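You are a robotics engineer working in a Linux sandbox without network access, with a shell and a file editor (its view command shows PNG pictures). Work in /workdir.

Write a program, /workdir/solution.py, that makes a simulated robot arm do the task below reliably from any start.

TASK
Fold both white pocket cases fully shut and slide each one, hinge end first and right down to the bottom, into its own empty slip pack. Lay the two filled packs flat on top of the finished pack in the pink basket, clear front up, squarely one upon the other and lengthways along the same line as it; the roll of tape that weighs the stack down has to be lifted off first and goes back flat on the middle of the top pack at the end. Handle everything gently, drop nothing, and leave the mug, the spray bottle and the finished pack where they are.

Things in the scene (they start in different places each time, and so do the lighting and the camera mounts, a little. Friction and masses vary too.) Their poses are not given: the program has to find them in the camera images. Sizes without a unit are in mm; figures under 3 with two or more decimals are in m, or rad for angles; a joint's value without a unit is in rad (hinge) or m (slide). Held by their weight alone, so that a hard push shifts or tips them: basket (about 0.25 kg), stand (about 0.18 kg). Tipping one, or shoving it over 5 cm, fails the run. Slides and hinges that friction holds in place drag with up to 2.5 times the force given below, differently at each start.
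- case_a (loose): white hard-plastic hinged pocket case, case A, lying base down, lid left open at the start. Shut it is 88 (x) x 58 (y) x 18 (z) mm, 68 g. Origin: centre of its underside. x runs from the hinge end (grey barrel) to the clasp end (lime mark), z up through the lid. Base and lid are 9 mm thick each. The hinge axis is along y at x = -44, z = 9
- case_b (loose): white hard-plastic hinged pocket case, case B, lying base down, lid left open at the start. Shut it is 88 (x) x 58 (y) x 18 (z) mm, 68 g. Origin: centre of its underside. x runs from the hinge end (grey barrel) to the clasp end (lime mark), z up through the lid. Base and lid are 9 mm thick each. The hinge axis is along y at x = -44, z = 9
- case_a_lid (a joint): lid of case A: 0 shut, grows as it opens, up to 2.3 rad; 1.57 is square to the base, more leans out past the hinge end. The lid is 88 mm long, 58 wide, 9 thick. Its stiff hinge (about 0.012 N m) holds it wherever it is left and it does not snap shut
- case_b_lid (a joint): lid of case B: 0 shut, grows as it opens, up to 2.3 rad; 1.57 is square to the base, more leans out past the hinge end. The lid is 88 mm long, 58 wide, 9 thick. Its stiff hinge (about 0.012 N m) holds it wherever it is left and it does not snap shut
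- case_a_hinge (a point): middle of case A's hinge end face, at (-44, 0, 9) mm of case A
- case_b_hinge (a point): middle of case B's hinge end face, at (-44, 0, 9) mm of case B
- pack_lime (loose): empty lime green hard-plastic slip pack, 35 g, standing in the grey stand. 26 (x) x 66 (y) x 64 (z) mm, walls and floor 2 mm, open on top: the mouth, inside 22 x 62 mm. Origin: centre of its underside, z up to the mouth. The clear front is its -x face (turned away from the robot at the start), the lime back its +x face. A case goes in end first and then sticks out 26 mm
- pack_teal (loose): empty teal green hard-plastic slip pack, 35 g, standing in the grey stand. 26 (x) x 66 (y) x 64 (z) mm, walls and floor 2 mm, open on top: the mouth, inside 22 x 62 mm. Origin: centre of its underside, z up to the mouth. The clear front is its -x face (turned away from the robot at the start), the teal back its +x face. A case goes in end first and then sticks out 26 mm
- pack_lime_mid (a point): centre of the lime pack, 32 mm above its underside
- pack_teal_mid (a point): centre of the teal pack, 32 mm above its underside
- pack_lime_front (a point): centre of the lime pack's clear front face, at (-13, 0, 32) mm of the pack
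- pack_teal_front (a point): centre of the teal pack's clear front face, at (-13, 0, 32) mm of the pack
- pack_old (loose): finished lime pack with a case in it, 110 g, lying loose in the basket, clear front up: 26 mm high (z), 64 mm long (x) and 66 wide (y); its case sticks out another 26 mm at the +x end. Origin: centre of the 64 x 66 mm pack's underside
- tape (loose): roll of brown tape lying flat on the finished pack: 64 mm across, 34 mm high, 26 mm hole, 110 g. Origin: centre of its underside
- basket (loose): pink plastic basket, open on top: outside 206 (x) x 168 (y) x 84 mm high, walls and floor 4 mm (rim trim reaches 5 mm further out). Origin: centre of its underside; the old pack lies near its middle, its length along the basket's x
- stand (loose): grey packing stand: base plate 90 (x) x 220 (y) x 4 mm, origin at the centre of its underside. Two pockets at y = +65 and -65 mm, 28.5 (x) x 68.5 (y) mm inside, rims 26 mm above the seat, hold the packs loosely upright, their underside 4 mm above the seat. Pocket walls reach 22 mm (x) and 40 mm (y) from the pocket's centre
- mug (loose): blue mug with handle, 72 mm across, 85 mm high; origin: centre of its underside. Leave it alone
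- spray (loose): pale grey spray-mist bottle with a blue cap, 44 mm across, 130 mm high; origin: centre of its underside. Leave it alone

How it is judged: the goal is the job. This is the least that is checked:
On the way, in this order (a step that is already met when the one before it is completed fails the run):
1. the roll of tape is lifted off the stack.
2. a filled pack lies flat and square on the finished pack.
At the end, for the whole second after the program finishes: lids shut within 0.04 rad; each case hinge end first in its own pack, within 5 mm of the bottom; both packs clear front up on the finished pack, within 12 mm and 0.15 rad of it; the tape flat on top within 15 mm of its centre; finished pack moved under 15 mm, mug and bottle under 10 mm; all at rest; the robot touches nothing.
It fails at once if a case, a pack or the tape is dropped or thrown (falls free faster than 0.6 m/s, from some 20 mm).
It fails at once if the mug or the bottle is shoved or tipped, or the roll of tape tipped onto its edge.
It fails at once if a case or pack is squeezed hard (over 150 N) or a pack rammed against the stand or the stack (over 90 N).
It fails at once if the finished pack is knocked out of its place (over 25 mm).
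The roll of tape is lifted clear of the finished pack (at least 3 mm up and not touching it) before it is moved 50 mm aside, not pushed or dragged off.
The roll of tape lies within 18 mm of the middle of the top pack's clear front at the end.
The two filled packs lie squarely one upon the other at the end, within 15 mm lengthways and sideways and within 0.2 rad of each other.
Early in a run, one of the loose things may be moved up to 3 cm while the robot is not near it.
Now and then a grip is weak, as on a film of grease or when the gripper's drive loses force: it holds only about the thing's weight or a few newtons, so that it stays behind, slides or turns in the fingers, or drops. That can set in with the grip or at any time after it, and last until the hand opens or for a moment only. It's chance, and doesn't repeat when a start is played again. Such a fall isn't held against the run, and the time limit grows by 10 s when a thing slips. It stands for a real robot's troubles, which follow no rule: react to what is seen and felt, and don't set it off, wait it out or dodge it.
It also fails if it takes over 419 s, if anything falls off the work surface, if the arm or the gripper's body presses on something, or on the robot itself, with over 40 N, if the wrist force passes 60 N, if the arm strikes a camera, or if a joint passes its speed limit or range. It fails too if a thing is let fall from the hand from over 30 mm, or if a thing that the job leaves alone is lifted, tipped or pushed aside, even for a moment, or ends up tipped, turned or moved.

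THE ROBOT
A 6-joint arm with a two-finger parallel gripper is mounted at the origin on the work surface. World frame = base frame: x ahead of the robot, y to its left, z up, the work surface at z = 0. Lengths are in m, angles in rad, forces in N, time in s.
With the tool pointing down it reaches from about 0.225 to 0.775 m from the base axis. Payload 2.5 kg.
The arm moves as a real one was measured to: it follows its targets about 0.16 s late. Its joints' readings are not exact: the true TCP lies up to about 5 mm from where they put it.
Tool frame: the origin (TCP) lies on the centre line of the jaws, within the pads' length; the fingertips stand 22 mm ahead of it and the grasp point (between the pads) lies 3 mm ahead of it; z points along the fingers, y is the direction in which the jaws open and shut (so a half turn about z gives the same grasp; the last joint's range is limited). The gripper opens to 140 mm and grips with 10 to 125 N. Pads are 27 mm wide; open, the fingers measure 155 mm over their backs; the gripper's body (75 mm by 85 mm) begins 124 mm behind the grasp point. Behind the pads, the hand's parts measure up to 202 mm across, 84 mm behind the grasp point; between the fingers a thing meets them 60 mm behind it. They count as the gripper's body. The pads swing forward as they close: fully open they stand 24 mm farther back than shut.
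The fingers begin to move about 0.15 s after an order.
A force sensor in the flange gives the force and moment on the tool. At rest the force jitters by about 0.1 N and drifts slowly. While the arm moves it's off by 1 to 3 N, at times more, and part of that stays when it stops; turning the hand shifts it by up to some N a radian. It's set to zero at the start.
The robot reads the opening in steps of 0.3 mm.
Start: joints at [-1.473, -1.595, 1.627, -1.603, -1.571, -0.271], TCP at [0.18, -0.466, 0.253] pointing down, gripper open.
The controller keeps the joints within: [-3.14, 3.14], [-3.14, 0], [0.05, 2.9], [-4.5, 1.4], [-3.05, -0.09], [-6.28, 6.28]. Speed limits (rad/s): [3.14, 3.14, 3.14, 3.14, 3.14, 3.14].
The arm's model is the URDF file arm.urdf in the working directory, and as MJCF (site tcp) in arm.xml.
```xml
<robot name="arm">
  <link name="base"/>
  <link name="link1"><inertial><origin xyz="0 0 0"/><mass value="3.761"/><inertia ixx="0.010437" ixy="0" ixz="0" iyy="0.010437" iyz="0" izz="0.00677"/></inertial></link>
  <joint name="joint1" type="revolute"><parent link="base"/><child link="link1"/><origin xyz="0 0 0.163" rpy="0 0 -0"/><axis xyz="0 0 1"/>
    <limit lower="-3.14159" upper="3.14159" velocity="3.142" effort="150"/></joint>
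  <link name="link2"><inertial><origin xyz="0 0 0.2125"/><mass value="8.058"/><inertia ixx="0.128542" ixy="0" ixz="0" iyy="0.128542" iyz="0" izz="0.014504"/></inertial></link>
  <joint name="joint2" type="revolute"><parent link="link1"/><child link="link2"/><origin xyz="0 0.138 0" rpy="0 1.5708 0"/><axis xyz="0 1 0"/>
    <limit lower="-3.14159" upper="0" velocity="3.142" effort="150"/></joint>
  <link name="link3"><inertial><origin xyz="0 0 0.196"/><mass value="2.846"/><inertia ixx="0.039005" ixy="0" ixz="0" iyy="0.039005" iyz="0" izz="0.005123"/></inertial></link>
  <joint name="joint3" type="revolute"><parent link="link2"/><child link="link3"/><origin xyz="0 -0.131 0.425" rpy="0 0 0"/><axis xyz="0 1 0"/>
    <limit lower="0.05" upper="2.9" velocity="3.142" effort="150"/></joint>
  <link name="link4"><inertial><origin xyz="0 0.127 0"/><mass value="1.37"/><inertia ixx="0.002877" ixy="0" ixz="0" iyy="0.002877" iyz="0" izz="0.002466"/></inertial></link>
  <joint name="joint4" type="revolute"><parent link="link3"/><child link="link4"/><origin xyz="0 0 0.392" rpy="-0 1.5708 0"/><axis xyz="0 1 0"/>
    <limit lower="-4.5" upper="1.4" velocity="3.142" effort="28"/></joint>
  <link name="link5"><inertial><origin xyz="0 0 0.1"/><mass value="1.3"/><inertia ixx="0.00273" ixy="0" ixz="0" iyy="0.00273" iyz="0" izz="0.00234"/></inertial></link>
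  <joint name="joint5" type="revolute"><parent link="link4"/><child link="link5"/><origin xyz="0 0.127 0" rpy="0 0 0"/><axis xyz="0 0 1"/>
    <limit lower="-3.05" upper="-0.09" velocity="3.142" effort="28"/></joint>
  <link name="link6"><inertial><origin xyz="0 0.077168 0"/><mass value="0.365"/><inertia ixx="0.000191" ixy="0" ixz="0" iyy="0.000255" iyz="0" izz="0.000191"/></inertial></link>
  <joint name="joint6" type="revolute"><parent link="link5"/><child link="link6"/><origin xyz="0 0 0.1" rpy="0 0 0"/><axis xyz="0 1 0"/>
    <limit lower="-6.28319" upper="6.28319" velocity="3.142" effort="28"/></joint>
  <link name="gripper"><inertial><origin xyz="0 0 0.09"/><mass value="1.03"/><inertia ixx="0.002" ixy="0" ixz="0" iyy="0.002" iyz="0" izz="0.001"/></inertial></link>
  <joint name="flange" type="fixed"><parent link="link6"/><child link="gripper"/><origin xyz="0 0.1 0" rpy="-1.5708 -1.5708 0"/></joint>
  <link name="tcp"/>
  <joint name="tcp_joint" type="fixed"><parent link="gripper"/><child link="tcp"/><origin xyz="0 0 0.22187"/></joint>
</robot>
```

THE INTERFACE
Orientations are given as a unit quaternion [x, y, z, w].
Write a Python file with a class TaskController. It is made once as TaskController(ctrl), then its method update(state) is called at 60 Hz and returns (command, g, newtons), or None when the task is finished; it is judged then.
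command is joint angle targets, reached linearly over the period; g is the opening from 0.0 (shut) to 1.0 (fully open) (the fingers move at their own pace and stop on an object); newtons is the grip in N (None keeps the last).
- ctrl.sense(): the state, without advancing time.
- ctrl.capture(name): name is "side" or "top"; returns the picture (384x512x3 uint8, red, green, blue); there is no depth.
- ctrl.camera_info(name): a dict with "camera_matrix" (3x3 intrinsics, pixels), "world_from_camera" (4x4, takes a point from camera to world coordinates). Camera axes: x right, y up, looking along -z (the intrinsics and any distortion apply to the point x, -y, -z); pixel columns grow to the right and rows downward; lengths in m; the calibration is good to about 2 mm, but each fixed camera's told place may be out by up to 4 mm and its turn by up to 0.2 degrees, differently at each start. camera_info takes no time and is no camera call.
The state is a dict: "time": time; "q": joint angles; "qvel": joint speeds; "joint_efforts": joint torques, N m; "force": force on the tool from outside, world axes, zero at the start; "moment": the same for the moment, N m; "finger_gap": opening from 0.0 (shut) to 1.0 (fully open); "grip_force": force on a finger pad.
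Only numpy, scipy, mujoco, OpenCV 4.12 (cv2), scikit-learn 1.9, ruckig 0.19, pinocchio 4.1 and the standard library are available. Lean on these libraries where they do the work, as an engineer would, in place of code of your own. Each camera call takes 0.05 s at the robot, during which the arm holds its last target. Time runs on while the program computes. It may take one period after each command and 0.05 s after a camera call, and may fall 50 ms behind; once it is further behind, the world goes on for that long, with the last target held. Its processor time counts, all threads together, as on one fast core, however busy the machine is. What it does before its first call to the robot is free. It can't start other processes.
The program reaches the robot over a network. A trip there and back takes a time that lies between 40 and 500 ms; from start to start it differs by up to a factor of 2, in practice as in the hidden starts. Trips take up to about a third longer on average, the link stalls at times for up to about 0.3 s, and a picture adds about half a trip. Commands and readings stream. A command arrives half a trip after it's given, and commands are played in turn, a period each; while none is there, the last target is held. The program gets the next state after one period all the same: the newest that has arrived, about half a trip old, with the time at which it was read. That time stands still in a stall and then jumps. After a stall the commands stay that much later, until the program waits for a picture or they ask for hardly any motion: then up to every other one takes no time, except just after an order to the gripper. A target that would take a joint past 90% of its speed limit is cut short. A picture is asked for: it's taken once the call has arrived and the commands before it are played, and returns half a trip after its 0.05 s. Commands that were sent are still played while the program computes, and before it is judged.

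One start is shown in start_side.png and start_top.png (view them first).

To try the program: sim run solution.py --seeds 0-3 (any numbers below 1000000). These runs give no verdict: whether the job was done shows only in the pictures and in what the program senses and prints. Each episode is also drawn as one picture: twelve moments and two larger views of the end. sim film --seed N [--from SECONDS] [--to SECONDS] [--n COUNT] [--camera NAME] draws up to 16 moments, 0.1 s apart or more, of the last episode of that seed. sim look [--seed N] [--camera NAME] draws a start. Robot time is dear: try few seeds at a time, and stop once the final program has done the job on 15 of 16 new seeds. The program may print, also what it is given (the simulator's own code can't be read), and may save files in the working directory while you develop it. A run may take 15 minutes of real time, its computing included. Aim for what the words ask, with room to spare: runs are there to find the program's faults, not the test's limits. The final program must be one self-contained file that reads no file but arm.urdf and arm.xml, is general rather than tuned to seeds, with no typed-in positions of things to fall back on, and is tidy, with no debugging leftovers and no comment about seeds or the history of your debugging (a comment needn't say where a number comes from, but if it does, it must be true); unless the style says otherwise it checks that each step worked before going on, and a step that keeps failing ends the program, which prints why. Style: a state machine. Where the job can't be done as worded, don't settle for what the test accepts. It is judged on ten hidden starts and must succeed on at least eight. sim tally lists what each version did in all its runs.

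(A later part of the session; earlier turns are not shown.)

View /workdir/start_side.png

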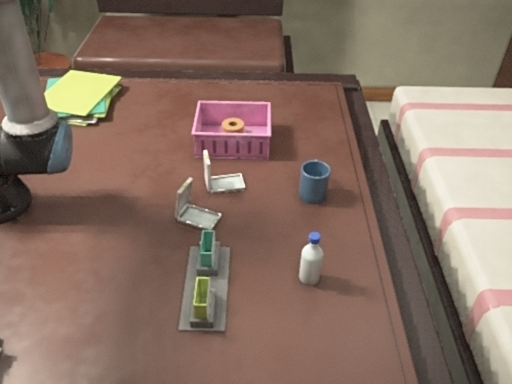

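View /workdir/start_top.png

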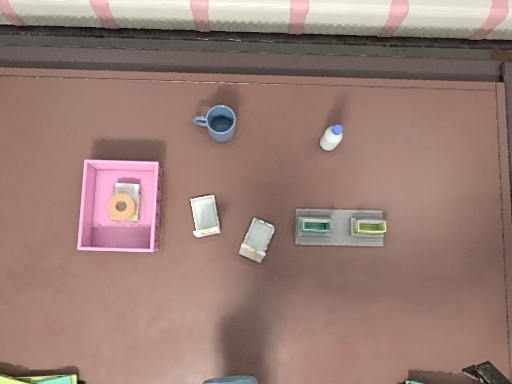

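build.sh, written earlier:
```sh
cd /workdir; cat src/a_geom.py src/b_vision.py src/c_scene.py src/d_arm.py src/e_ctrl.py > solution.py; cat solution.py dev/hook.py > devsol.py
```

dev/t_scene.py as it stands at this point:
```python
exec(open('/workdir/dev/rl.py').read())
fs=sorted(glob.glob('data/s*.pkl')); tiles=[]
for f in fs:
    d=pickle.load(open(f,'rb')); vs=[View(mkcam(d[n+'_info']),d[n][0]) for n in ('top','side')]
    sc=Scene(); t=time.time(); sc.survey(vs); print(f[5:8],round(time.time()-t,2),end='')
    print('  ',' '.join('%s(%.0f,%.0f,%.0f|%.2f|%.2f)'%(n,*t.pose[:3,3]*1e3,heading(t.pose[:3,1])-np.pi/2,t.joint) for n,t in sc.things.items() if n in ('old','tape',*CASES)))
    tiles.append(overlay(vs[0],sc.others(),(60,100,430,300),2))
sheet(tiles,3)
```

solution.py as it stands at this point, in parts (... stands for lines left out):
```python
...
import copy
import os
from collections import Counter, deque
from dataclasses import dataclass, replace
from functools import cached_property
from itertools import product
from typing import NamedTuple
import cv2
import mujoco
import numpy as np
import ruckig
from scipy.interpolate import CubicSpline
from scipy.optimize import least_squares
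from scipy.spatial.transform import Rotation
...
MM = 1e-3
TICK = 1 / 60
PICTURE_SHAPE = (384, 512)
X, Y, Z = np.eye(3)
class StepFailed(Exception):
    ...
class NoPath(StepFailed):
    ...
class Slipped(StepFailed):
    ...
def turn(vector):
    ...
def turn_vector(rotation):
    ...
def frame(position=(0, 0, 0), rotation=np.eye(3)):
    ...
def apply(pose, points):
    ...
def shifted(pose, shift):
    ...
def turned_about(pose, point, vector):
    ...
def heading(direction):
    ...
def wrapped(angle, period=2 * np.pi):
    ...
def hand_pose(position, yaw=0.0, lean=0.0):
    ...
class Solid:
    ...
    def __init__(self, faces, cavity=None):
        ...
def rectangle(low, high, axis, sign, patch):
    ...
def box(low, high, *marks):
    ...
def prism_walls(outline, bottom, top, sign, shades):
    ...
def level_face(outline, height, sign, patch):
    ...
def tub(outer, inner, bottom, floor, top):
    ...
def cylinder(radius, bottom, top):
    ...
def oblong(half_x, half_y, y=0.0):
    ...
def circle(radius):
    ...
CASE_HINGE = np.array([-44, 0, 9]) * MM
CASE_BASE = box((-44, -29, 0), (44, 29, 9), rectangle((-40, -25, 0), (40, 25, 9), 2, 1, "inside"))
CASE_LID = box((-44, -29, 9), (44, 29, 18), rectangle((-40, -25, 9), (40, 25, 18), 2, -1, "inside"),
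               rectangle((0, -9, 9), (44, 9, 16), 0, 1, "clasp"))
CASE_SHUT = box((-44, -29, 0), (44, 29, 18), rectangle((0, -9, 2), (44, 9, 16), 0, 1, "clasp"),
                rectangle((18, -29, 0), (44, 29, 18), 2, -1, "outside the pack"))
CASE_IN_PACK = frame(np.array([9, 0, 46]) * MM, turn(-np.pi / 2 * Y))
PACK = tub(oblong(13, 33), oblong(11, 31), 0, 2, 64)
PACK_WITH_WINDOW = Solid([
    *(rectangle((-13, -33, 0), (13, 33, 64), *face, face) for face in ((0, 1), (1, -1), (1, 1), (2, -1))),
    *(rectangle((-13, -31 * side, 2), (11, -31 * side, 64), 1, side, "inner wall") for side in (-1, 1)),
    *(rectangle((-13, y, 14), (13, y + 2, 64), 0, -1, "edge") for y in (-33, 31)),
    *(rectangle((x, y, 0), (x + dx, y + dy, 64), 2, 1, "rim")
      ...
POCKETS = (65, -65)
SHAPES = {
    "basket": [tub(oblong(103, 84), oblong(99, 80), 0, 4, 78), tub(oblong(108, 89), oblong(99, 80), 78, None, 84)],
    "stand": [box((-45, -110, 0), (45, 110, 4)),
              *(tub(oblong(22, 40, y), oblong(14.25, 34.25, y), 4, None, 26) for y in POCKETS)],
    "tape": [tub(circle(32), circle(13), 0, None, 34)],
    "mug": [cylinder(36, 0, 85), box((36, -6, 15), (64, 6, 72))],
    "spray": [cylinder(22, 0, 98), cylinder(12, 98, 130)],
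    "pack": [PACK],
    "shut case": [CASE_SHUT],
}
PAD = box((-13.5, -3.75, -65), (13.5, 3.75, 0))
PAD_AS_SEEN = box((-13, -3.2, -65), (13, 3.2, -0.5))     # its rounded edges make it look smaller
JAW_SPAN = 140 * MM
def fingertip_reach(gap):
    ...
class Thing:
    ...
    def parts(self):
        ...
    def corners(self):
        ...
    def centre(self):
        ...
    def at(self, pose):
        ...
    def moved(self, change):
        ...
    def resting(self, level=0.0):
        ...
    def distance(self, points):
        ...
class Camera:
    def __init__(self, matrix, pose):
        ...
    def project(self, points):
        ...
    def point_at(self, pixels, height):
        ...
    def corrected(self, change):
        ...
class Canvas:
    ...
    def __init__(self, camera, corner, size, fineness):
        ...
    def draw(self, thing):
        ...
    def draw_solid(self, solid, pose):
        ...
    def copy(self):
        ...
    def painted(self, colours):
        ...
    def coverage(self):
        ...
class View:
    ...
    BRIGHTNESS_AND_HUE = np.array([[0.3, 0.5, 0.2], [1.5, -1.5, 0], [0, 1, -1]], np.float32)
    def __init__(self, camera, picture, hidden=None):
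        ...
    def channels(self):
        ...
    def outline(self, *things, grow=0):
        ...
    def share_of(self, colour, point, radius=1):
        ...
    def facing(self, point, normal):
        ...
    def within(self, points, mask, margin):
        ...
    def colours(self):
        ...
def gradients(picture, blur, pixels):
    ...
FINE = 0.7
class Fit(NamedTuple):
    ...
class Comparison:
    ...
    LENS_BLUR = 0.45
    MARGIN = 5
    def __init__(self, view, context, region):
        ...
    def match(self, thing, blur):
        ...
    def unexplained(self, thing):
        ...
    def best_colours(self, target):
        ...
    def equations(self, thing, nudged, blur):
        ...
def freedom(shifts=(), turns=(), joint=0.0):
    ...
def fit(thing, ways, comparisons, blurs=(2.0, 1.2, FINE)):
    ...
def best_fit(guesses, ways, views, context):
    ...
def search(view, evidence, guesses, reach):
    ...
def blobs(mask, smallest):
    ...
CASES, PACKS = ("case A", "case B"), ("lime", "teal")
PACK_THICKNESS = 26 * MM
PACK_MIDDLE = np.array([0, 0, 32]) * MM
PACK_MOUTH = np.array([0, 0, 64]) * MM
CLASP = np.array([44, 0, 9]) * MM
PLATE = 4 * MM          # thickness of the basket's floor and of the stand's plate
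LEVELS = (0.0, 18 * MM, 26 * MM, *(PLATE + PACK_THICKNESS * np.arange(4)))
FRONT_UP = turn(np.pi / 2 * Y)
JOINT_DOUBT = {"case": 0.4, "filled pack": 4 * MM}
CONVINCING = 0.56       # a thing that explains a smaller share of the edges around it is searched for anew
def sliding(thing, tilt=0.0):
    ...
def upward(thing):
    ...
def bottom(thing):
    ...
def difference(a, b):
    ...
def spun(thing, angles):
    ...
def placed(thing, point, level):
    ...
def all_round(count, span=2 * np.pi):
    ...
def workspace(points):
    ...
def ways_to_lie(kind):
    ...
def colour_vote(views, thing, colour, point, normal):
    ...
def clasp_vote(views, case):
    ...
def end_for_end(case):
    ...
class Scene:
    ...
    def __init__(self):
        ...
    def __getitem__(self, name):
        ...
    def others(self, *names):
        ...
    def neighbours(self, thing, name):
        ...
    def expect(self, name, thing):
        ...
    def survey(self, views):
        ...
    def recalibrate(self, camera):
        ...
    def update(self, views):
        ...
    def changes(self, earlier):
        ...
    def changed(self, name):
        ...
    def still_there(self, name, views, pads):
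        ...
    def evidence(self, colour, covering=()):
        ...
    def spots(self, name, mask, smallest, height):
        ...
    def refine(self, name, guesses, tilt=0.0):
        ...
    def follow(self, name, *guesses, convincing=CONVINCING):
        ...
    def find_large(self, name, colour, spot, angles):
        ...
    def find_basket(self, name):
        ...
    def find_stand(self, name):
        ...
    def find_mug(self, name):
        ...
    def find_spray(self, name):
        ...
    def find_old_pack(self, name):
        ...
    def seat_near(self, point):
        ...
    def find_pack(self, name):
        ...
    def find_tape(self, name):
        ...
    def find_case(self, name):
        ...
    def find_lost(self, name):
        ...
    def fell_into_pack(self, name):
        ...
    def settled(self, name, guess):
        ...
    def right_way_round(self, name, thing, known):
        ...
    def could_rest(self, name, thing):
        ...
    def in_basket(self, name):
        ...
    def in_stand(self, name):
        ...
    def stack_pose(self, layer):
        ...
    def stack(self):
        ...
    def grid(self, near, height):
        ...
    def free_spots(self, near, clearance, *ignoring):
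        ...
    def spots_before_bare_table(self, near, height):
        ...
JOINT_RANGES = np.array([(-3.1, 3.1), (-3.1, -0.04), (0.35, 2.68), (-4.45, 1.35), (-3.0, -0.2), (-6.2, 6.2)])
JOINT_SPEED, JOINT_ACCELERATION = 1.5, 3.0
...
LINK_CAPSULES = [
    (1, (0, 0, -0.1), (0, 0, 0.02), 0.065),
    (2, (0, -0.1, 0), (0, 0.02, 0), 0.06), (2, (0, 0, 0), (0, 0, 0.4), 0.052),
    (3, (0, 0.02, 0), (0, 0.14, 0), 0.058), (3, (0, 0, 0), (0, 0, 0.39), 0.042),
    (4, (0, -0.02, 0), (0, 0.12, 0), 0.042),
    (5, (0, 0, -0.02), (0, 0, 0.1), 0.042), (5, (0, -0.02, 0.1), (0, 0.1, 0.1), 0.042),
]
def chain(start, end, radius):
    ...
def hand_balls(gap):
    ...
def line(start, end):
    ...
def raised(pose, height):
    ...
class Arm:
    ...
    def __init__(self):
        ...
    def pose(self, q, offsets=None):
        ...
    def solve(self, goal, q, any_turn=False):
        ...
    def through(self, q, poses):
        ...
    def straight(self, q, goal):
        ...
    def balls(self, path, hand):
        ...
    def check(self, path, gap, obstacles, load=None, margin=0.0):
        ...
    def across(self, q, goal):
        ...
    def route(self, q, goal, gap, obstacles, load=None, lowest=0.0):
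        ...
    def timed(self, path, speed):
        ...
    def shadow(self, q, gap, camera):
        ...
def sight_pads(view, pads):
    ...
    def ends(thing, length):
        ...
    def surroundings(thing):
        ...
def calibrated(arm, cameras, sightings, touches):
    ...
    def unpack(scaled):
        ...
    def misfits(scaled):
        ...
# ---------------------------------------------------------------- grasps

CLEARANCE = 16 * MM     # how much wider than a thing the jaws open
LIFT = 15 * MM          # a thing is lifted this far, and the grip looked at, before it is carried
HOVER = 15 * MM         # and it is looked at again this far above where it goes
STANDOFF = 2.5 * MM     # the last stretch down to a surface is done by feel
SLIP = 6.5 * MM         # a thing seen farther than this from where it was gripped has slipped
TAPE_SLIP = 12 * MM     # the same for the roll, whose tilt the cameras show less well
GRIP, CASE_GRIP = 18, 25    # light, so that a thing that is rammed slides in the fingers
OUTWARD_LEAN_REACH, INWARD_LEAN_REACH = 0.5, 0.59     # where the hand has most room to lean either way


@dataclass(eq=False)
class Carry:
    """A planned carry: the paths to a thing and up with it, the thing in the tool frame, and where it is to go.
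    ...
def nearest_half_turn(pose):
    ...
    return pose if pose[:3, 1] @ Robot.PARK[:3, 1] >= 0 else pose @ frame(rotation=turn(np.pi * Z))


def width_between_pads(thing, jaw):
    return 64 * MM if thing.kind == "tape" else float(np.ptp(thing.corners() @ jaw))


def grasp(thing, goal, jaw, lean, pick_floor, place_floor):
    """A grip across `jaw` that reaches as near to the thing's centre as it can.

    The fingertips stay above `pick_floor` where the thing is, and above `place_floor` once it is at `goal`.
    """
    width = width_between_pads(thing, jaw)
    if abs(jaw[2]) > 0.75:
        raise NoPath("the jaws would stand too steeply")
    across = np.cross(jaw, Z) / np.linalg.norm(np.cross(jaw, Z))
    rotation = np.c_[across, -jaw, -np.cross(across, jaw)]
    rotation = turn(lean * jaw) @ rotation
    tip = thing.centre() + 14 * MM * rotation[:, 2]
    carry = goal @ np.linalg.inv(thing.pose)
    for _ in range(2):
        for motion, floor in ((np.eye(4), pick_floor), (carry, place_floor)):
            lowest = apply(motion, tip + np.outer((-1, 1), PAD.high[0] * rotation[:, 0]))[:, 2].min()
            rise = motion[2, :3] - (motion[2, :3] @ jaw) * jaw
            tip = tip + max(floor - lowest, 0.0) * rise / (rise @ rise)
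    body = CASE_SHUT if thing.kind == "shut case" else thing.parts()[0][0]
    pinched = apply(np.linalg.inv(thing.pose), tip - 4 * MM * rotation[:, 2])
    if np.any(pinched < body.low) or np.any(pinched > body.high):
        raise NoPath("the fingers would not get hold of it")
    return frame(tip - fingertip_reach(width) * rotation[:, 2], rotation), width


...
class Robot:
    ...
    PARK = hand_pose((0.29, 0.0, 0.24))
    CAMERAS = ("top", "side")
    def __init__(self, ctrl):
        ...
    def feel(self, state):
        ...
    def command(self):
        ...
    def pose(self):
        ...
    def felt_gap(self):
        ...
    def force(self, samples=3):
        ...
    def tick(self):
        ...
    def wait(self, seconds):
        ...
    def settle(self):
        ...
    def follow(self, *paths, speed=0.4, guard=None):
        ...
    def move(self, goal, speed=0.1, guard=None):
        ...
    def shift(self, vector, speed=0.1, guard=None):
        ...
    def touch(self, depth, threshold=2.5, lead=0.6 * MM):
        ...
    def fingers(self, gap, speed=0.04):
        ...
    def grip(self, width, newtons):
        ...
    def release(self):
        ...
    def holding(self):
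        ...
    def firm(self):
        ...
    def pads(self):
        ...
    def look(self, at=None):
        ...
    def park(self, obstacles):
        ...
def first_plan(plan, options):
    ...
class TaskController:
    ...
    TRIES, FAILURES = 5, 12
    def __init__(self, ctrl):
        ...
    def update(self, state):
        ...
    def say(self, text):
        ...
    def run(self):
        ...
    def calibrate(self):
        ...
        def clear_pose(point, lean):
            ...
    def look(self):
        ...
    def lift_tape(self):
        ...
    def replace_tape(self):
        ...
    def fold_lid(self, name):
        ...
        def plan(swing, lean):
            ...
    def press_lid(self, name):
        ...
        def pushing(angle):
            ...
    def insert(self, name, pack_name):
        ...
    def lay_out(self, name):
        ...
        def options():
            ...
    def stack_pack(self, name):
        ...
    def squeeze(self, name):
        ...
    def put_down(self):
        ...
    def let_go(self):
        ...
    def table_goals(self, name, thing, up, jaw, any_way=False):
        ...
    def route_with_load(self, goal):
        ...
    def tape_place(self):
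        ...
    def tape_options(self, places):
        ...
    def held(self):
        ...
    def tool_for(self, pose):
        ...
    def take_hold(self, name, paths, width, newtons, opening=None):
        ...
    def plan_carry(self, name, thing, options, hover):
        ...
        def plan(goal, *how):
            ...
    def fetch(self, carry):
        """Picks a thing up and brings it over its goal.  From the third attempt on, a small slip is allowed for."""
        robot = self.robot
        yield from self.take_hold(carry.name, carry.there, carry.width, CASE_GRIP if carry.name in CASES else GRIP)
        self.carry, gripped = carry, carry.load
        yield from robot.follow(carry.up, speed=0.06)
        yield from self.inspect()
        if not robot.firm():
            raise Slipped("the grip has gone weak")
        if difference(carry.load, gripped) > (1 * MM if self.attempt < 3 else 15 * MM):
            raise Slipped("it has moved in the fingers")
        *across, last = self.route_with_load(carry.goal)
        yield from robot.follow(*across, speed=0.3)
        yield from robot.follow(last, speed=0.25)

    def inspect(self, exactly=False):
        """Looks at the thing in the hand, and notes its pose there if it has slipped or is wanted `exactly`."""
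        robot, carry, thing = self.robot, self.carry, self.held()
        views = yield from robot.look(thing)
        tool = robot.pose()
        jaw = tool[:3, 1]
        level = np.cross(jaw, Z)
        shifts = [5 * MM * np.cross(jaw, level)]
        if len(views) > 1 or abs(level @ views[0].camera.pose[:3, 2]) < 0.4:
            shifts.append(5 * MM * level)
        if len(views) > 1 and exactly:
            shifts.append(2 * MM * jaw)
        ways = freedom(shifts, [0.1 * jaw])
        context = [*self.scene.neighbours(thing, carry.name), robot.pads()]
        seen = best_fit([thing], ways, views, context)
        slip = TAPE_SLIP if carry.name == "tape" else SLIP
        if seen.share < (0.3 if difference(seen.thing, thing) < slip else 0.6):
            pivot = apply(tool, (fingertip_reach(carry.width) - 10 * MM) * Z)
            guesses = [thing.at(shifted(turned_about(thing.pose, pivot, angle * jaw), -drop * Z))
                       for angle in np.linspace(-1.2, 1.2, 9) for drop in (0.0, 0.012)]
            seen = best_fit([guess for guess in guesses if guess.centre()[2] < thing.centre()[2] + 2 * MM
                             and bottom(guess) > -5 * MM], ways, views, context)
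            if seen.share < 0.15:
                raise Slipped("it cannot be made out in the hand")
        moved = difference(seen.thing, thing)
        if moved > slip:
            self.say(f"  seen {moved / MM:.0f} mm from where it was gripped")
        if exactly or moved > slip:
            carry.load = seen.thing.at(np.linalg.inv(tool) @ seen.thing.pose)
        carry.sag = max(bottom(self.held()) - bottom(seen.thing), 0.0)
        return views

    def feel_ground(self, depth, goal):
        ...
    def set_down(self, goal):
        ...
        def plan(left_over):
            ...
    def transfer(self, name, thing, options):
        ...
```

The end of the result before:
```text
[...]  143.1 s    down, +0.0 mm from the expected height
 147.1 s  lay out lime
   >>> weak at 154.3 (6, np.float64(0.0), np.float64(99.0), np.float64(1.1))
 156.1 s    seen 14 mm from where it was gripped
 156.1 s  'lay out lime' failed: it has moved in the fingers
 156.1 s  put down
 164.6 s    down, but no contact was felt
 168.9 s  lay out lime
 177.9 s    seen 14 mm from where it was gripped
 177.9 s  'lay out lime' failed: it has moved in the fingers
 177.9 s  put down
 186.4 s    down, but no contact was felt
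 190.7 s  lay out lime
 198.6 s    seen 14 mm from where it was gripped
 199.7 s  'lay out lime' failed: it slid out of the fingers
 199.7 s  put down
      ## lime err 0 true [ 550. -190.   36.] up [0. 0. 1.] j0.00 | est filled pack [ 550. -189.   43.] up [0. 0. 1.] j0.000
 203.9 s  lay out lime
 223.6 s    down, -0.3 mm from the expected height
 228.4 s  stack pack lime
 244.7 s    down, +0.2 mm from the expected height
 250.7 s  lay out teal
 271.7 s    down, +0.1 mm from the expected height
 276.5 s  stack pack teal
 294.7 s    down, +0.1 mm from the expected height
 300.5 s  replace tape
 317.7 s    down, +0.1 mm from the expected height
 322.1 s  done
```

```bash
cd /workdir && grep -n -i -B3 -A6 "weak" dev/mysim.py | cut -c1-260 | head -60
```

```text
36-        a=s.m.jnt_qposadr[s.m.body('hand').jntadr[0]]; s.d.qpos[a:a+3]=s.d.mocap_pos[0]; s.d.qpos[a+3:a+7]=s.d.mocap_quat[0]; s.d.joint('f0').qpos=s.d.joint('f1').qpos=.07; s.d.ctrl[:]=.07
37-        s.cams={n:mkcam(INFO[n+'_info']).corrected(np.r_[U(-.003,.003,3),U(-.002,.002,3)]) for n in('top','side')}
38-        s.states=deque(maxlen=8); s.pads=[s.m.geom('p0').id,s.m.geom('p1').id]; s.hb=[s.m.body(n).id for n in('f0','f1')]
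39:        s.grips=0; s.gt=None; s.weak=None; s.peak=0; s.extra=0; s.notes=[]; mujoco.mj_forward(s.m,s.d); s.step(None); s.init={n:s.T(n) for n in('mug','spray','old','basket','stand')}
40-    def gap(s): return float(s.d.joint('f0').qpos[0]+s.d.joint('f1').qpos[0])
41-    def place(s):
42-        T=s.arm.pose(s.q)@frame(fingertip_reach(np.clip(s.gap(),0,.14))*Z); s.d.mocap_pos[0]=T[:3,3]; s.d.mocap_quat[0]=np.roll(Rotation.from_matrix(T[:3,:3]).as_quat(),1)
43-    def T(s,n): b=s.d.body(n); return frame(b.xpos,b.xmat.reshape(3,3))
44-    def step(s,c):
45-        if c: s.cmd.append((np.array(c[0]),c[1])); s.newt=c[2] or s.newt
--
58-        if holding and s.gt is None: s.gt=t; s.grips+=1
59-        if s.gt is not None and s.gap()<g*.14-.0005: s.gt=None
60-        k,delay,dur,cap=s.event
61:        if s.gt is not None and s.grips==k and s.weak is None and t-s.gt>delay: s.weak=t; print('   >>> weak at %.1f'%s.now(),s.event); s.extra+=10
62:        on=s.weak is not None and s.gt is not None and s.grips==k and t-s.weak<dur
63-        s.m.geom_friction[s.pads,0]=cap/2/s.newt if on else 1
64-        s.states.append(dict(time=s.now(),q=s.q.copy(),force=s.F+s.r.normal(0,.25,3),finger_gap=round(s.gap()/.0003)*.0003/.14,grip_force=N))
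65-    def now(s): return s.d.time+getattr(s,'cpu',0)
66-    def sense(s): return s.states[0]
67-    def camera_info(s,n): return INFO[n+'_info']
68-    def things(s):
```

```bash
cd /workdir && python - <<'EOF'
exec(open('dev/ed.py').read())
e='e_ctrl.py'
sub(e,'''TAPE_SLIP = 12 * MM     # the same for the roll, whose tilt the cameras show less well
''','')
sub(e,'''def grasp(thing, goal''','''def slip(thing, before):
    """How far a thing has moved.  The roll's tilt counts for less, as the cameras show it poorly."""
    if thing.kind == "tape":
        return max(np.linalg.norm(thing.centre() - before.centre()), difference(thing, before) / 2)
    return difference(thing, before)


def grasp(thing, goal''')
sub(e,'''        slip = TAPE_SLIP if carry.name == "tape" else SLIP
        if seen.share < (0.3 if difference(seen.thing, thing) < slip else 0.6):''','''        if seen.share < (0.3 if slip(seen.thing, thing) < SLIP else 0.6):''')
sub(e,'''        moved = difference(seen.thing, thing)
        if moved > slip:''','''        moved = slip(seen.thing, thing)
        if moved > SLIP:''')
sub(e,'if exactly or moved > slip:','if exactly or moved > SLIP:')
sub(e,'difference(carry.load, gripped) > (1 * MM if self.attempt < 3 else 15 * MM)','slip(carry.load, gripped) > (1 * MM if self.attempt < 3 else 10 * MM)')
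EOF
sh build.sh; awk 'length>120{print FILENAME":"FNR": "length}' solution.py; (time sim run devsol.py --seeds 7-10) > run3.log 2>&1; cut -c1-200 run3.log | grep -v '^ *\[' | head -400
```

```text
solution.py:395: 121
solution.py:969: 122
solution.py:1494: 121
solution.py:1569: 121
solution.py:1727: 121
seed 7: ran (317.72 s, 22.0 s of it while the program computed)
  peaks (forces smoothed over 0.04 s; joint_speed as a share of its limit): {'wrist_N': 13.46, 'joint_speed': 0.48}
  printed:
    tag 014085
       0.0 s  calibrate
      29.6 s  lift tape
                . tape 0.84 v1 [-0.  -0.5  0. ] 0.5 0N 80.0
                . tape 0.73 v1 [-0.1 -0.   0.1] 0.8 18N 64.0
                . tape 0.74 v1 [-0.6 -0.  -0.2] 3.0 18N 64.0
      51.4 s    down, +0.2 mm from the expected height
      56.2 s  fold lid case A
                . case 0.77 v2 [ 0.2 -0.2 -0. ] 0.5 0N 74.0
                . case 0.75 v1 [ 0.4 -1.4  0.4] 2.7 0N 73.5
      67.0 s  press lid case A
      75.1 s    lid down, -0.1 mm from the expected height
      78.6 s  fold lid case B
                . case 0.65 v2 [-0.3 -0.1 -0. ] 0.8 0N 74.0
                . case 0.80 v2 [0.1 0.2 0.4] 1.9 0N 73.5
      89.2 s  press lid case B
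      97.4 s    lid down, +0.0 mm from the expected height
     100.9 s  insert case A lime
                . case 0.95 v1 [ 0.2  0.6 -0.3] 1.4 0N 74.0
                . shut case 0.79 v1 [-1.2 -0.4 -0.8] 1.9 25N 56.5
                . shut case 0.67 v2 [-0.2  1.7 -1.3] 2.1 25N 56.5
     124.0 s    down, +0.1 mm from the expected height
     128.7 s  insert case B teal
                . case 0.91 v2 [ 0.1  0.  -0.1] 0.3 0N 74.0
                . shut case 0.83 v2 [-0.4  0.1 -0.7] 0.9 25N 56.5
                . shut case 0.81 v2 [-0.1  1.  -0.9] 1.4 25N 56.5
     156.8 s    down, +0.1 mm from the expected height
     161.4 s  lay out lime
                . filled pack 0.63 v2 [-0.2 -0.   0.1] 0.5 0N 82.0
                . filled pack 0.77 v2 [-0.2  0.  -0.4] 0.5 18N 65.3
                . filled pack 0.85 v2 [ 0.1 -0.  -1.5] 2.9 18N 65.3
     182.9 s    down, +0.6 mm from the expected height
     188.3 s  stack pack lime
                . filled pack 0.87 v1 [ 0.2 -0.8  0. ] 1.0 0N 82.0
                . filled pack 0.84 v1 [ 0.3 -0.  -1.3] 2.8 18N 65.3
                . filled pack 0.75 v1 [ 0.7 -0.  -0.6] 1.3 18N 65.3
     206.7 s    down, +0.4 mm from the expected height
     213.2 s  lay out teal
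                . filled pack 0.61 v2 [-0.   0.  -0.1] 0.3 0N 82.0
                . filled pack 0.72 v2 [  0.1  -0.  -15.2] 15.3 1N 66.0
     224.8 s    seen 15 mm from where it was gripped
     224.8 s  'lay out teal' failed: the grip has gone weak
     224.8 s  put down
     235.2 s    down, but no contact was felt
     240.1 s  lay out teal
                . filled pack 0.62 v2 [-0.  0.  0.] 0.2 0N 82.0
                . filled pack 0.72 v2 [ 0.5 -0.  -0.3] 1.1 18N 65.3
                . filled pack 0.84 v2 [-0.1  0.  -1.6] 2.8 18N 65.3
     262.7 s    down, +0.5 mm from the expected height
     268.1 s  stack pack teal
                . filled pack 0.86 v1 [ 0.2 -1.   0. ] 1.2 0N 82.0
                . filled pack 0.83 v1 [ 0.1 -0.  -1.3] 2.7 18N 65.3
                . filled pack 0.77 v1 [ 0.2 -0.  -1.1] 1.6 18N 65.3
     286.8 s    down, +0.4 mm from the expected height
     293.3 s  replace tape
                . tape 0.88 v1 [ 0.3 -1.1  0. ] 1.2 0N 80.0
                . tape 0.75 v1 [-0.8 -0.2 -1.9] 3.1 18N 62.7
                . tape 0.69 v1 [-0.2 -0.   0.2] 1.9 18N 62.7
     309.4 s    down, +0.6 mm from the expected height
     314.1 s  done
seed 8: ran (288.08 s, 28.96 s of it while the program computed)
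  peaks (forces smoothed over 0.04 s; joint_speed as a share of its limit): {'wrist_N': 13.59, 'joint_speed': 0.48}
  printed:
    tag 004355
       0.0 s  calibrate
      27.5 s  lift tape
                . tape 0.58 v1 [-0.6 -1.   0. ] 1.2 0N 80.0
                . tape 0.69 v1 [ 0.   0.  -1.8] 3.1 18N 63.7
                . tape 0.74 v1 [ 0.   0.  -2.6] 5.7 15N 61.9
      52.7 s    down, -1.9 mm from the expected height
      57.9 s  fold lid case A
                . case 0.75 v2 [-0. -0.  0.] 0.1 0N 74.0
                . case 0.76 v2 [-0.   0.1  0.4] 2.5 0N 73.5
      71.2 s  press lid case A
      78.7 s    lid down, +0.4 mm from the expected height
      82.0 s  fold lid case B
                . case 0.74 v2 [ 0.  -0.1 -0. ] 0.4 0N 74.0
                . case 0.75 v2 [ 0.1 -0.4  0.3] 1.7 0N 73.5
      97.6 s  press lid case B
     104.8 s    lid down, +0.5 mm from the expected height
     108.2 s  insert case A lime
                . case 0.88 v2 [-0.1  0.2 -0.1] 0.6 0N 74.0
                . shut case 0.91 v2 [-0.1  0.   1. ] 1.2 25N 56.5
                . shut case 0.50 v2 [-0.7  0.4  2.1] 2.4 25N 56.5
     131.2 s    down, +2.4 mm from the expected height
     135.4 s  insert case B teal
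                . case 0.89 v2 [ 0.2  0.2 -0.2] 1.0 0N 74.0
                . shut case 0.89 v2 [-0.2  0.  -1.3] 1.6 31N 56.2
                . shut case 0.72 v2 [1.7 0.5 2.4] 3.0 31N 56.2
                . shut case 0.73 v2 [-0.1  0.3 -0.3] 0.5 31N 56.2
     161.7 s    down, +2.2 mm from the expected height
     166.1 s  lay out lime
                . filled pack 0.62 v2 [ 0.  -0.  -0.1] 0.3 0N 82.0
                . filled pack 0.68 v2 [-0.8 -0.1  0.4] 1.2 18N 65.3
                . filled pack 0.80 v2 [-0.4  0.1  1. ] 1.2 18N 65.3
     185.1 s    down, +0.3 mm from the expected height
     190.3 s  stack pack lime
                . filled pack 0.86 v1 [0.2 0.2 0. ] 0.3 0N 82.0
                . filled pack 0.81 v1 [ 0.6 -0.1  1.1] 1.4 18N 65.3
                . filled pack 0.59 v1 [-2.8 -0.1  0.1] 3.3 18N 65.3
     207.5 s    down, +0.5 mm from the expected height
     213.8 s  lay out teal
                . filled pack 0.54 v2 [ 0.  -0.3 -0.1] 0.4 0N 82.0
                . filled pack 0.63 v2 [0.5 0.1 0.2] 0.9 18N 65.3
                . filled pack 0.77 v2 [-0.5  0.1  0.6] 0.9 18N 65.3
     233.7 s    down, +0.2 mm from the expected height
     238.8 s  stack pack teal
                . filled pack 0.85 v1 [0.  0.1 0. ] 0.6 0N 82.0
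                . filled pack 0.81 v1 [ 0.4 -0.1  1.1] 1.2 18N 65.3
                . filled pack 0.58 v1 [-2.1 -0.1 -0.4] 2.5 18N 65.3
     256.3 s    down, +0.5 mm from the expected height
     262.5 s  replace tape
                . tape 0.81 v1 [-0.5  0.2  0. ] 0.5 0N 80.0
                . tape 0.67 v1 [-0.  -0.   0.5] 1.6 18N 61.9
                . tape 0.54 v1 [-0.  0. -0.] 0.4 18N 61.9
     279.7 s    down, +0.4 mm from the expected height
     284.5 s  done
seed 9: ran (369.46 s, 29.33 s of it while the program computed)
  peaks (forces smoothed over 0.04 s; joint_speed as a share of its limit): {'wrist_N': 14.82, 'joint_speed': 0.48}
  printed:
    tag 006874
       0.0 s  calibrate
      28.5 s  lift tape
                . tape 0.87 v1 [-0.3 -0.1  0. ] 0.4 0N 80.0
                . tape 0.83 v1 [ 0.   0.  -0.5] 0.6 18N 62.2
                . tape 0.83 v1 [ 0.   0.  -0.2] 0.5 18N 62.2
      49.1 s    down, +0.1 mm from the expected height
      54.9 s  fold lid case A
                . case 0.67 v2 [ 0.4 -0.8  0. ] 1.5 0N 74.0
                . case 0.76 v2 [0.1 0.9 0.4] 2.5 0N 73.5
      67.1 s  press lid case A
      75.0 s    lid down, +0.4 mm from the expected height
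      78.6 s  fold lid case B
                . case 0.69 v2 [-0.  -0.8 -0. ] 1.2 0N 74.0
                . case 0.80 v2 [-0.5  0.8  0.3] 2.3 0N 73.5
      89.9 s  press lid case B
      97.8 s    lid down, +0.4 mm from the expected height
     101.6 s  insert case A lime
                . case 0.87 v2 [-0.  -0.1  0.1] 0.4 0N 74.0
                . shut case 0.82 v2 [-0.  -0.  -0.1] 0.8 25N 56.5
                . shut case 0.65 v2 [-0.3  0.9 -0.6] 1.2 25N 56.5
     128.8 s    down, +0.6 mm from the expected height
     133.2 s  insert case B teal
     133.2 s  lay out case B
                . case 0.83 v1 [ 0.1 -3.1  1. ] 6.3 0N 104.0
                . shut case 0.69 v1 [ 0.   0.  -2.7] 3.5 36N 86.2
                . shut case 0.49 v1 [-0.2 -0.  -3.3] 3.7 36N 86.2
     150.2 s    down, +3.3 mm from the expected height
     154.7 s  insert case B teal
                . case 0.91 v2 [-0.1  0.  -0. ] 0.2 0N 74.0
                . shut case 0.80 v2 [-0.  -0.4 -5.2] 8.7 25N 56.5
     163.6 s    seen 9 mm from where it was gripped
     163.6 s  'insert case B teal' failed: it has moved in the fingers
     163.6 s  put down
     170.1 s    down, -2.6 mm from the expected height
     174.9 s  insert case B teal
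                . case 0.91 v2 [ 0.1 -0.  -0. ] 0.1 0N 74.0
                . shut case 0.80 v2 [-0.  -0.2 -5.8] 9.4 25N 56.5
     186.8 s    seen 9 mm from where it was gripped
                . shut case 0.72 v2 [-4.5  0.  -0.9] 7.9 25N 56.5
     192.3 s    seen 8 mm from where it was gripped
                . shut case 0.71 v2 [-0.4 -0.  -0. ] 0.4 25N 56.5
     205.6 s    down, +0.4 mm from the expected height
     210.1 s  lay out lime
                . filled pack 0.44 v2 [ 1.2 -0.3  0.6] 1.9 0N 82.0
                . filled pack 0.69 v2 [0.2 0.  0.1] 0.3 18N 65.3
                . filled pack 0.72 v2 [ 0.3 -0.  -1.5] 3.5 18N 65.3
     233.9 s    down, +1.0 mm from the expected height
     239.2 s  stack pack lime
                . filled pack 0.76 v1 [ 0.7 -0.6  0. ] 1.4 0N 82.0
                . filled pack 0.66 v1 [ 0.5 -0.1 -0.3] 0.9 18N 65.3
                . filled pack 0.73 v1 [-2.5 -0.3  0.2] 2.5 18N 65.3
     257.1 s    down, +0.5 mm from the expected height
     263.5 s  lay out teal
                . filled pack 0.60 v2 [ 0.3 -0.4  0.3] 0.9 0N 82.0
                . filled pack 0.75 v2 [-0.3 -0.1 -0.1] 0.6 18N 65.3
                . filled pack 0.69 v2 [ 0.2 -0.  -2.3] 4.6 18N 65.3
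     286.2 s    down, +1.4 mm from the expected height
     291.6 s  stack pack teal
                . filled pack 0.77 v1 [ 0.6 -0.8  0. ] 1.7 0N 82.0
                . filled pack 0.68 v1 [ 0.6 -0.1 -0.5] 1.2 18N 65.3
                . filled pack 0.71 v1 [-2.  -0.3 -0.2] 2.1 18N 65.3
     309.0 s    down, +0.4 mm from the expected height
     315.3 s  replace tape
                . tape 0.81 v2 [-0.2  0.2  0. ] 0.3 0N 80.0
                . tape 0.32 v1 [ 0.   0.  -1.5] 3.1 2N 62.2
     326.1 s  'replace tape' failed: the grip has gone weak
     326.1 s  put down
     337.8 s    down, -4.3 mm from the expected height
     342.8 s  replace tape
                . tape 0.81 v2 [-0.2  0.2  0. ] 0.3 0N 80.0
                . tape 0.67 v1 [ 0.   0.  -1.1] 2.3 18N 61.7
                . tape 0.76 v1 [ 0.   0.  -0.6] 2.4 18N 61.7
     360.0 s    down, +0.5 mm from the expected height
     365.1 s  done
seed 10: ran (286.29 s, 21.85 s of it while the program computed)
  peaks (forces smoothed over 0.04 s; joint_speed as a share of its limit): {'wrist_N': 12.33, 'joint_speed': 0.48}
  printed:
    tag 013586
       0.0 s  calibrate
      29.3 s  lift tape
                . tape 0.83 v1 [-0.5 -0.8  0. ] 0.9 0N 80.0
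                . tape 0.81 v1 [ 0.   0.  -1.4] 1.5 18N 64.2
                . tape 0.79 v1 [ 0.   0.  -0.9] 1.1 18N 64.2
      49.6 s    down, +0.1 mm from the expected height
      54.5 s  fold lid case A
                . case 0.66 v2 [ 0.3 -0.4 -0. ] 0.6 0N 74.0
                . case 0.81 v2 [1.5 1.  0.2] 2.9 0N 73.5
      67.0 s  press lid case A
      75.1 s    lid down, +0.0 mm from the expected height
      78.5 s  fold lid case B
                . case 0.70 v2 [ 0.   0.5 -0. ] 0.6 0N 74.0
                . case 0.80 v2 [-0.8 -0.2 -0. ] 1.4 0N 73.5
      89.3 s  press lid case B
      97.3 s    lid down, +0.0 mm from the expected height
     100.8 s  insert case A lime
                . case 0.91 v2 [0.1 0.  0. ] 0.1 0N 74.0
                . shut case 0.89 v2 [-0.2 -0.   0.1] 0.3 25N 56.5
                . shut case 0.73 v2 [ 0.7  0.4 -0.4] 1.0 25N 56.5
     124.8 s    down, +0.5 mm from the expected height
     129.3 s  insert case B teal
                . case 0.91 v2 [-0.  -0.1 -0.1] 0.3 0N 74.0
                . shut case 0.90 v2 [-0.1  0.  -0.2] 0.4 25N 56.5
                . shut case 0.76 v2 [ 0.5  1.1 -0.3] 1.5 25N 56.5
     155.1 s    down, +0.3 mm from the expected height
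     159.5 s  lay out lime
                . filled pack 0.56 v2 [1.3 0.4 0.1] 2.2 0N 82.0
                . filled pack 0.68 v2 [0.6 0.1 0.1] 1.1 18N 65.3
                . filled pack 0.81 v2 [ 0.3 -0.  -0.3] 2.1 18N 65.3
     179.9 s    down, -0.6 mm from the expected height
     185.0 s  stack pack lime
                . filled pack 0.88 v1 [-0.1 -1.2  0. ] 1.3 0N 82.0
                . filled pack 0.82 v1 [-0.1  0.  -1.3] 1.7 18N 65.3
                . filled pack 0.72 v1 [-2.   0.1 -2.1] 4.0 18N 65.3
     203.6 s    down, +0.4 mm from the expected height
     210.0 s  lay out teal
                . filled pack 0.59 v2 [-0.1 -0.4  0.2] 0.7 0N 82.0
                . filled pack 0.58 v2 [0.8 0.1 0.7] 1.8 18N 65.3
                . filled pack 0.79 v2 [ 0.5 -0.  -1.3] 3.2 18N 65.3
     231.9 s    down, +0.6 mm from the expected height
     237.1 s  stack pack teal
                . filled pack 0.88 v1 [-0.2 -1.2  0. ] 1.4 0N 82.0
                . filled pack 0.83 v1 [-0.3  0.  -1.5] 1.9 18N 65.3
                . filled pack 0.71 v1 [-1.7  0.1 -1.6] 3.7 18N 65.3
     255.3 s    down, +0.4 mm from the expected height
     261.5 s  replace tape
                . tape 0.90 v1 [-0.4 -0.8  0. ] 0.9 0N 80.0
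                . tape 0.66 v1 [-0.7 -0.1 -1.5] 1.7 18N 62.4
                . tape 0.72 v1 [0.7 0.2 1.4] 6.0 18N 62.4
     278.7 s    down, +0.4 mm from the expected height
     283.2 s  done
seed 7 drawn, picture: /workdir/pics/film_29_7.png
seed 8 drawn, picture: /workdir/pics/film_29_8.png
seed 9 drawn, picture: /workdir/pics/film_29_9.png
seed 10 drawn, picture: /workdir/pics/film_29_10.png
4 run

real	8m15.575s
user	0m0.031s
sys	0m0.018s
```

```bash
cd /workdir && grep -A200 "seed 9: ran" run3.log | grep '^ *\[' | cut -c1-330 | head -14; OMP_NUM_THREADS=1 python - <<'EOF'
exec(open('/workdir/dev/rl.py').read())
shots,log=load('006874')
idx=[i for i,s in enumerate(shots) if s.get('held')=='case B']; print(idx)
tiles=[]
for i in idx:
    s=shots[i]; ts=things(s); b=things(s,'before')['case B']
    v=views(s)[-1]
    tiles+=[tile(v,[],b.centre(),40,5),tile(v,[b,ts['pads']],b.centre(),40,5)]
    l=np.linalg.inv(b.pose)@ts['pads'].pose
    print(i,'tip in case',(apply(l,fingertip_reach(.058)*Z)*1e3).round(1),'tool z',l[:3,2].round(2),'case at',b.centre().round(3),b.pose[:3,0].round(2))
sheet(tiles,4)
EOF
```

View /workdir/pics/z1.png

View /workdir/pics/film_29_9.png

```text
              [0] 3.4s basket 0.49 (579,291,60); lime 0.69 (521,-212,36); teal 0.72 (545,-337,36); tape 0.56 (579,296,47); case A 0.82 (529,-58,27|1.854); case B 0.82 (532,114,28|1.654)
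              [5] 7.8s basket 0.62 (574,290,60); lime 0.70 (516,-211,36); teal 0.67 (541,-339,36); tape 0.72 (573,294,47); case A 0.70 (526,-62,27|1.876); case B 0.72 (514,129,28|1.656)
              [9] 2.1s basket 0.61 (574,290,60); tape 0.78 (380,279,17)
              [12] 0.5s case A 0.88 (557,-59,9|-0.002)
              [15] 0.6s case B 0.87 (540,131,9|0.007)
              [19] 1.9s lime 0.65 (516,-212,43|-0.000); teal 0.68 (541,-339,36)
              [23] 0.3s case B 0.87 (500,0,9|0.017)
              [26] 3.4s basket 0.63 (574,290,60); lime 0.59 (516,-211,43|-0.000); teal 0.65 (541,-339,36); tape 0.77 (380,279,17); case B 0.85 (500,1,9|0.014)
              [31] 4.9s basket 0.66 (574,290,60); lime 0.63 (516,-212,43|-0.000); teal 0.76 (541,-339,44|0.001); tape 0.78 (380,279,17)
              [35] 1.7s lime 0.83 (579,-80,12|0.001); teal 0.77 (541,-339,43|0.001)
              [39] 2.0s basket 0.64 (574,290,60); lime 0.75 (584,296,42)
              [43] 1.0s teal 0.82 (580,-80,12|0.001)
              [47] 3.3s basket 0.65 (574,290,60); teal 0.77 (584,296,68|-0.000)
              [50] 0.3s tape 0.77 (379,279,17)
[21, 22, 25, 28, 29, 30]
21 tip in case [ 0.  0. -2.] tool z [ 0. -0. -1.] case at [0.54  0.131 0.024] [1.   0.03 0.  ]
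22 tip in case [ 0.  0. -2.] tool z [-0. -0. -1.] case at [ 0.5   -0.     0.024] [ 0.  1. -0.]
25 tip in case [30.6 -0.  10.9] tool z [-0.66  0.   -0.75] case at [0.5   0.    0.024] [0. 1. 0.]
28 tip in case [30.6  0.  10.9] tool z [-0.66 -0.   -0.75] case at [0.5   0.001 0.024] [0. 1. 0.]
29 tip in case [30.2 -0.  19.2] tool z [-0.6 -0.  -0.8] case at [ 0.541 -0.339  0.122] [-0.  0.  1.]
30 tip in case [31.4 -0.9 12.5] tool z [-0.65  0.   -0.76] case at [ 0.541 -0.339  0.122] [-0. -0.  1.]
```

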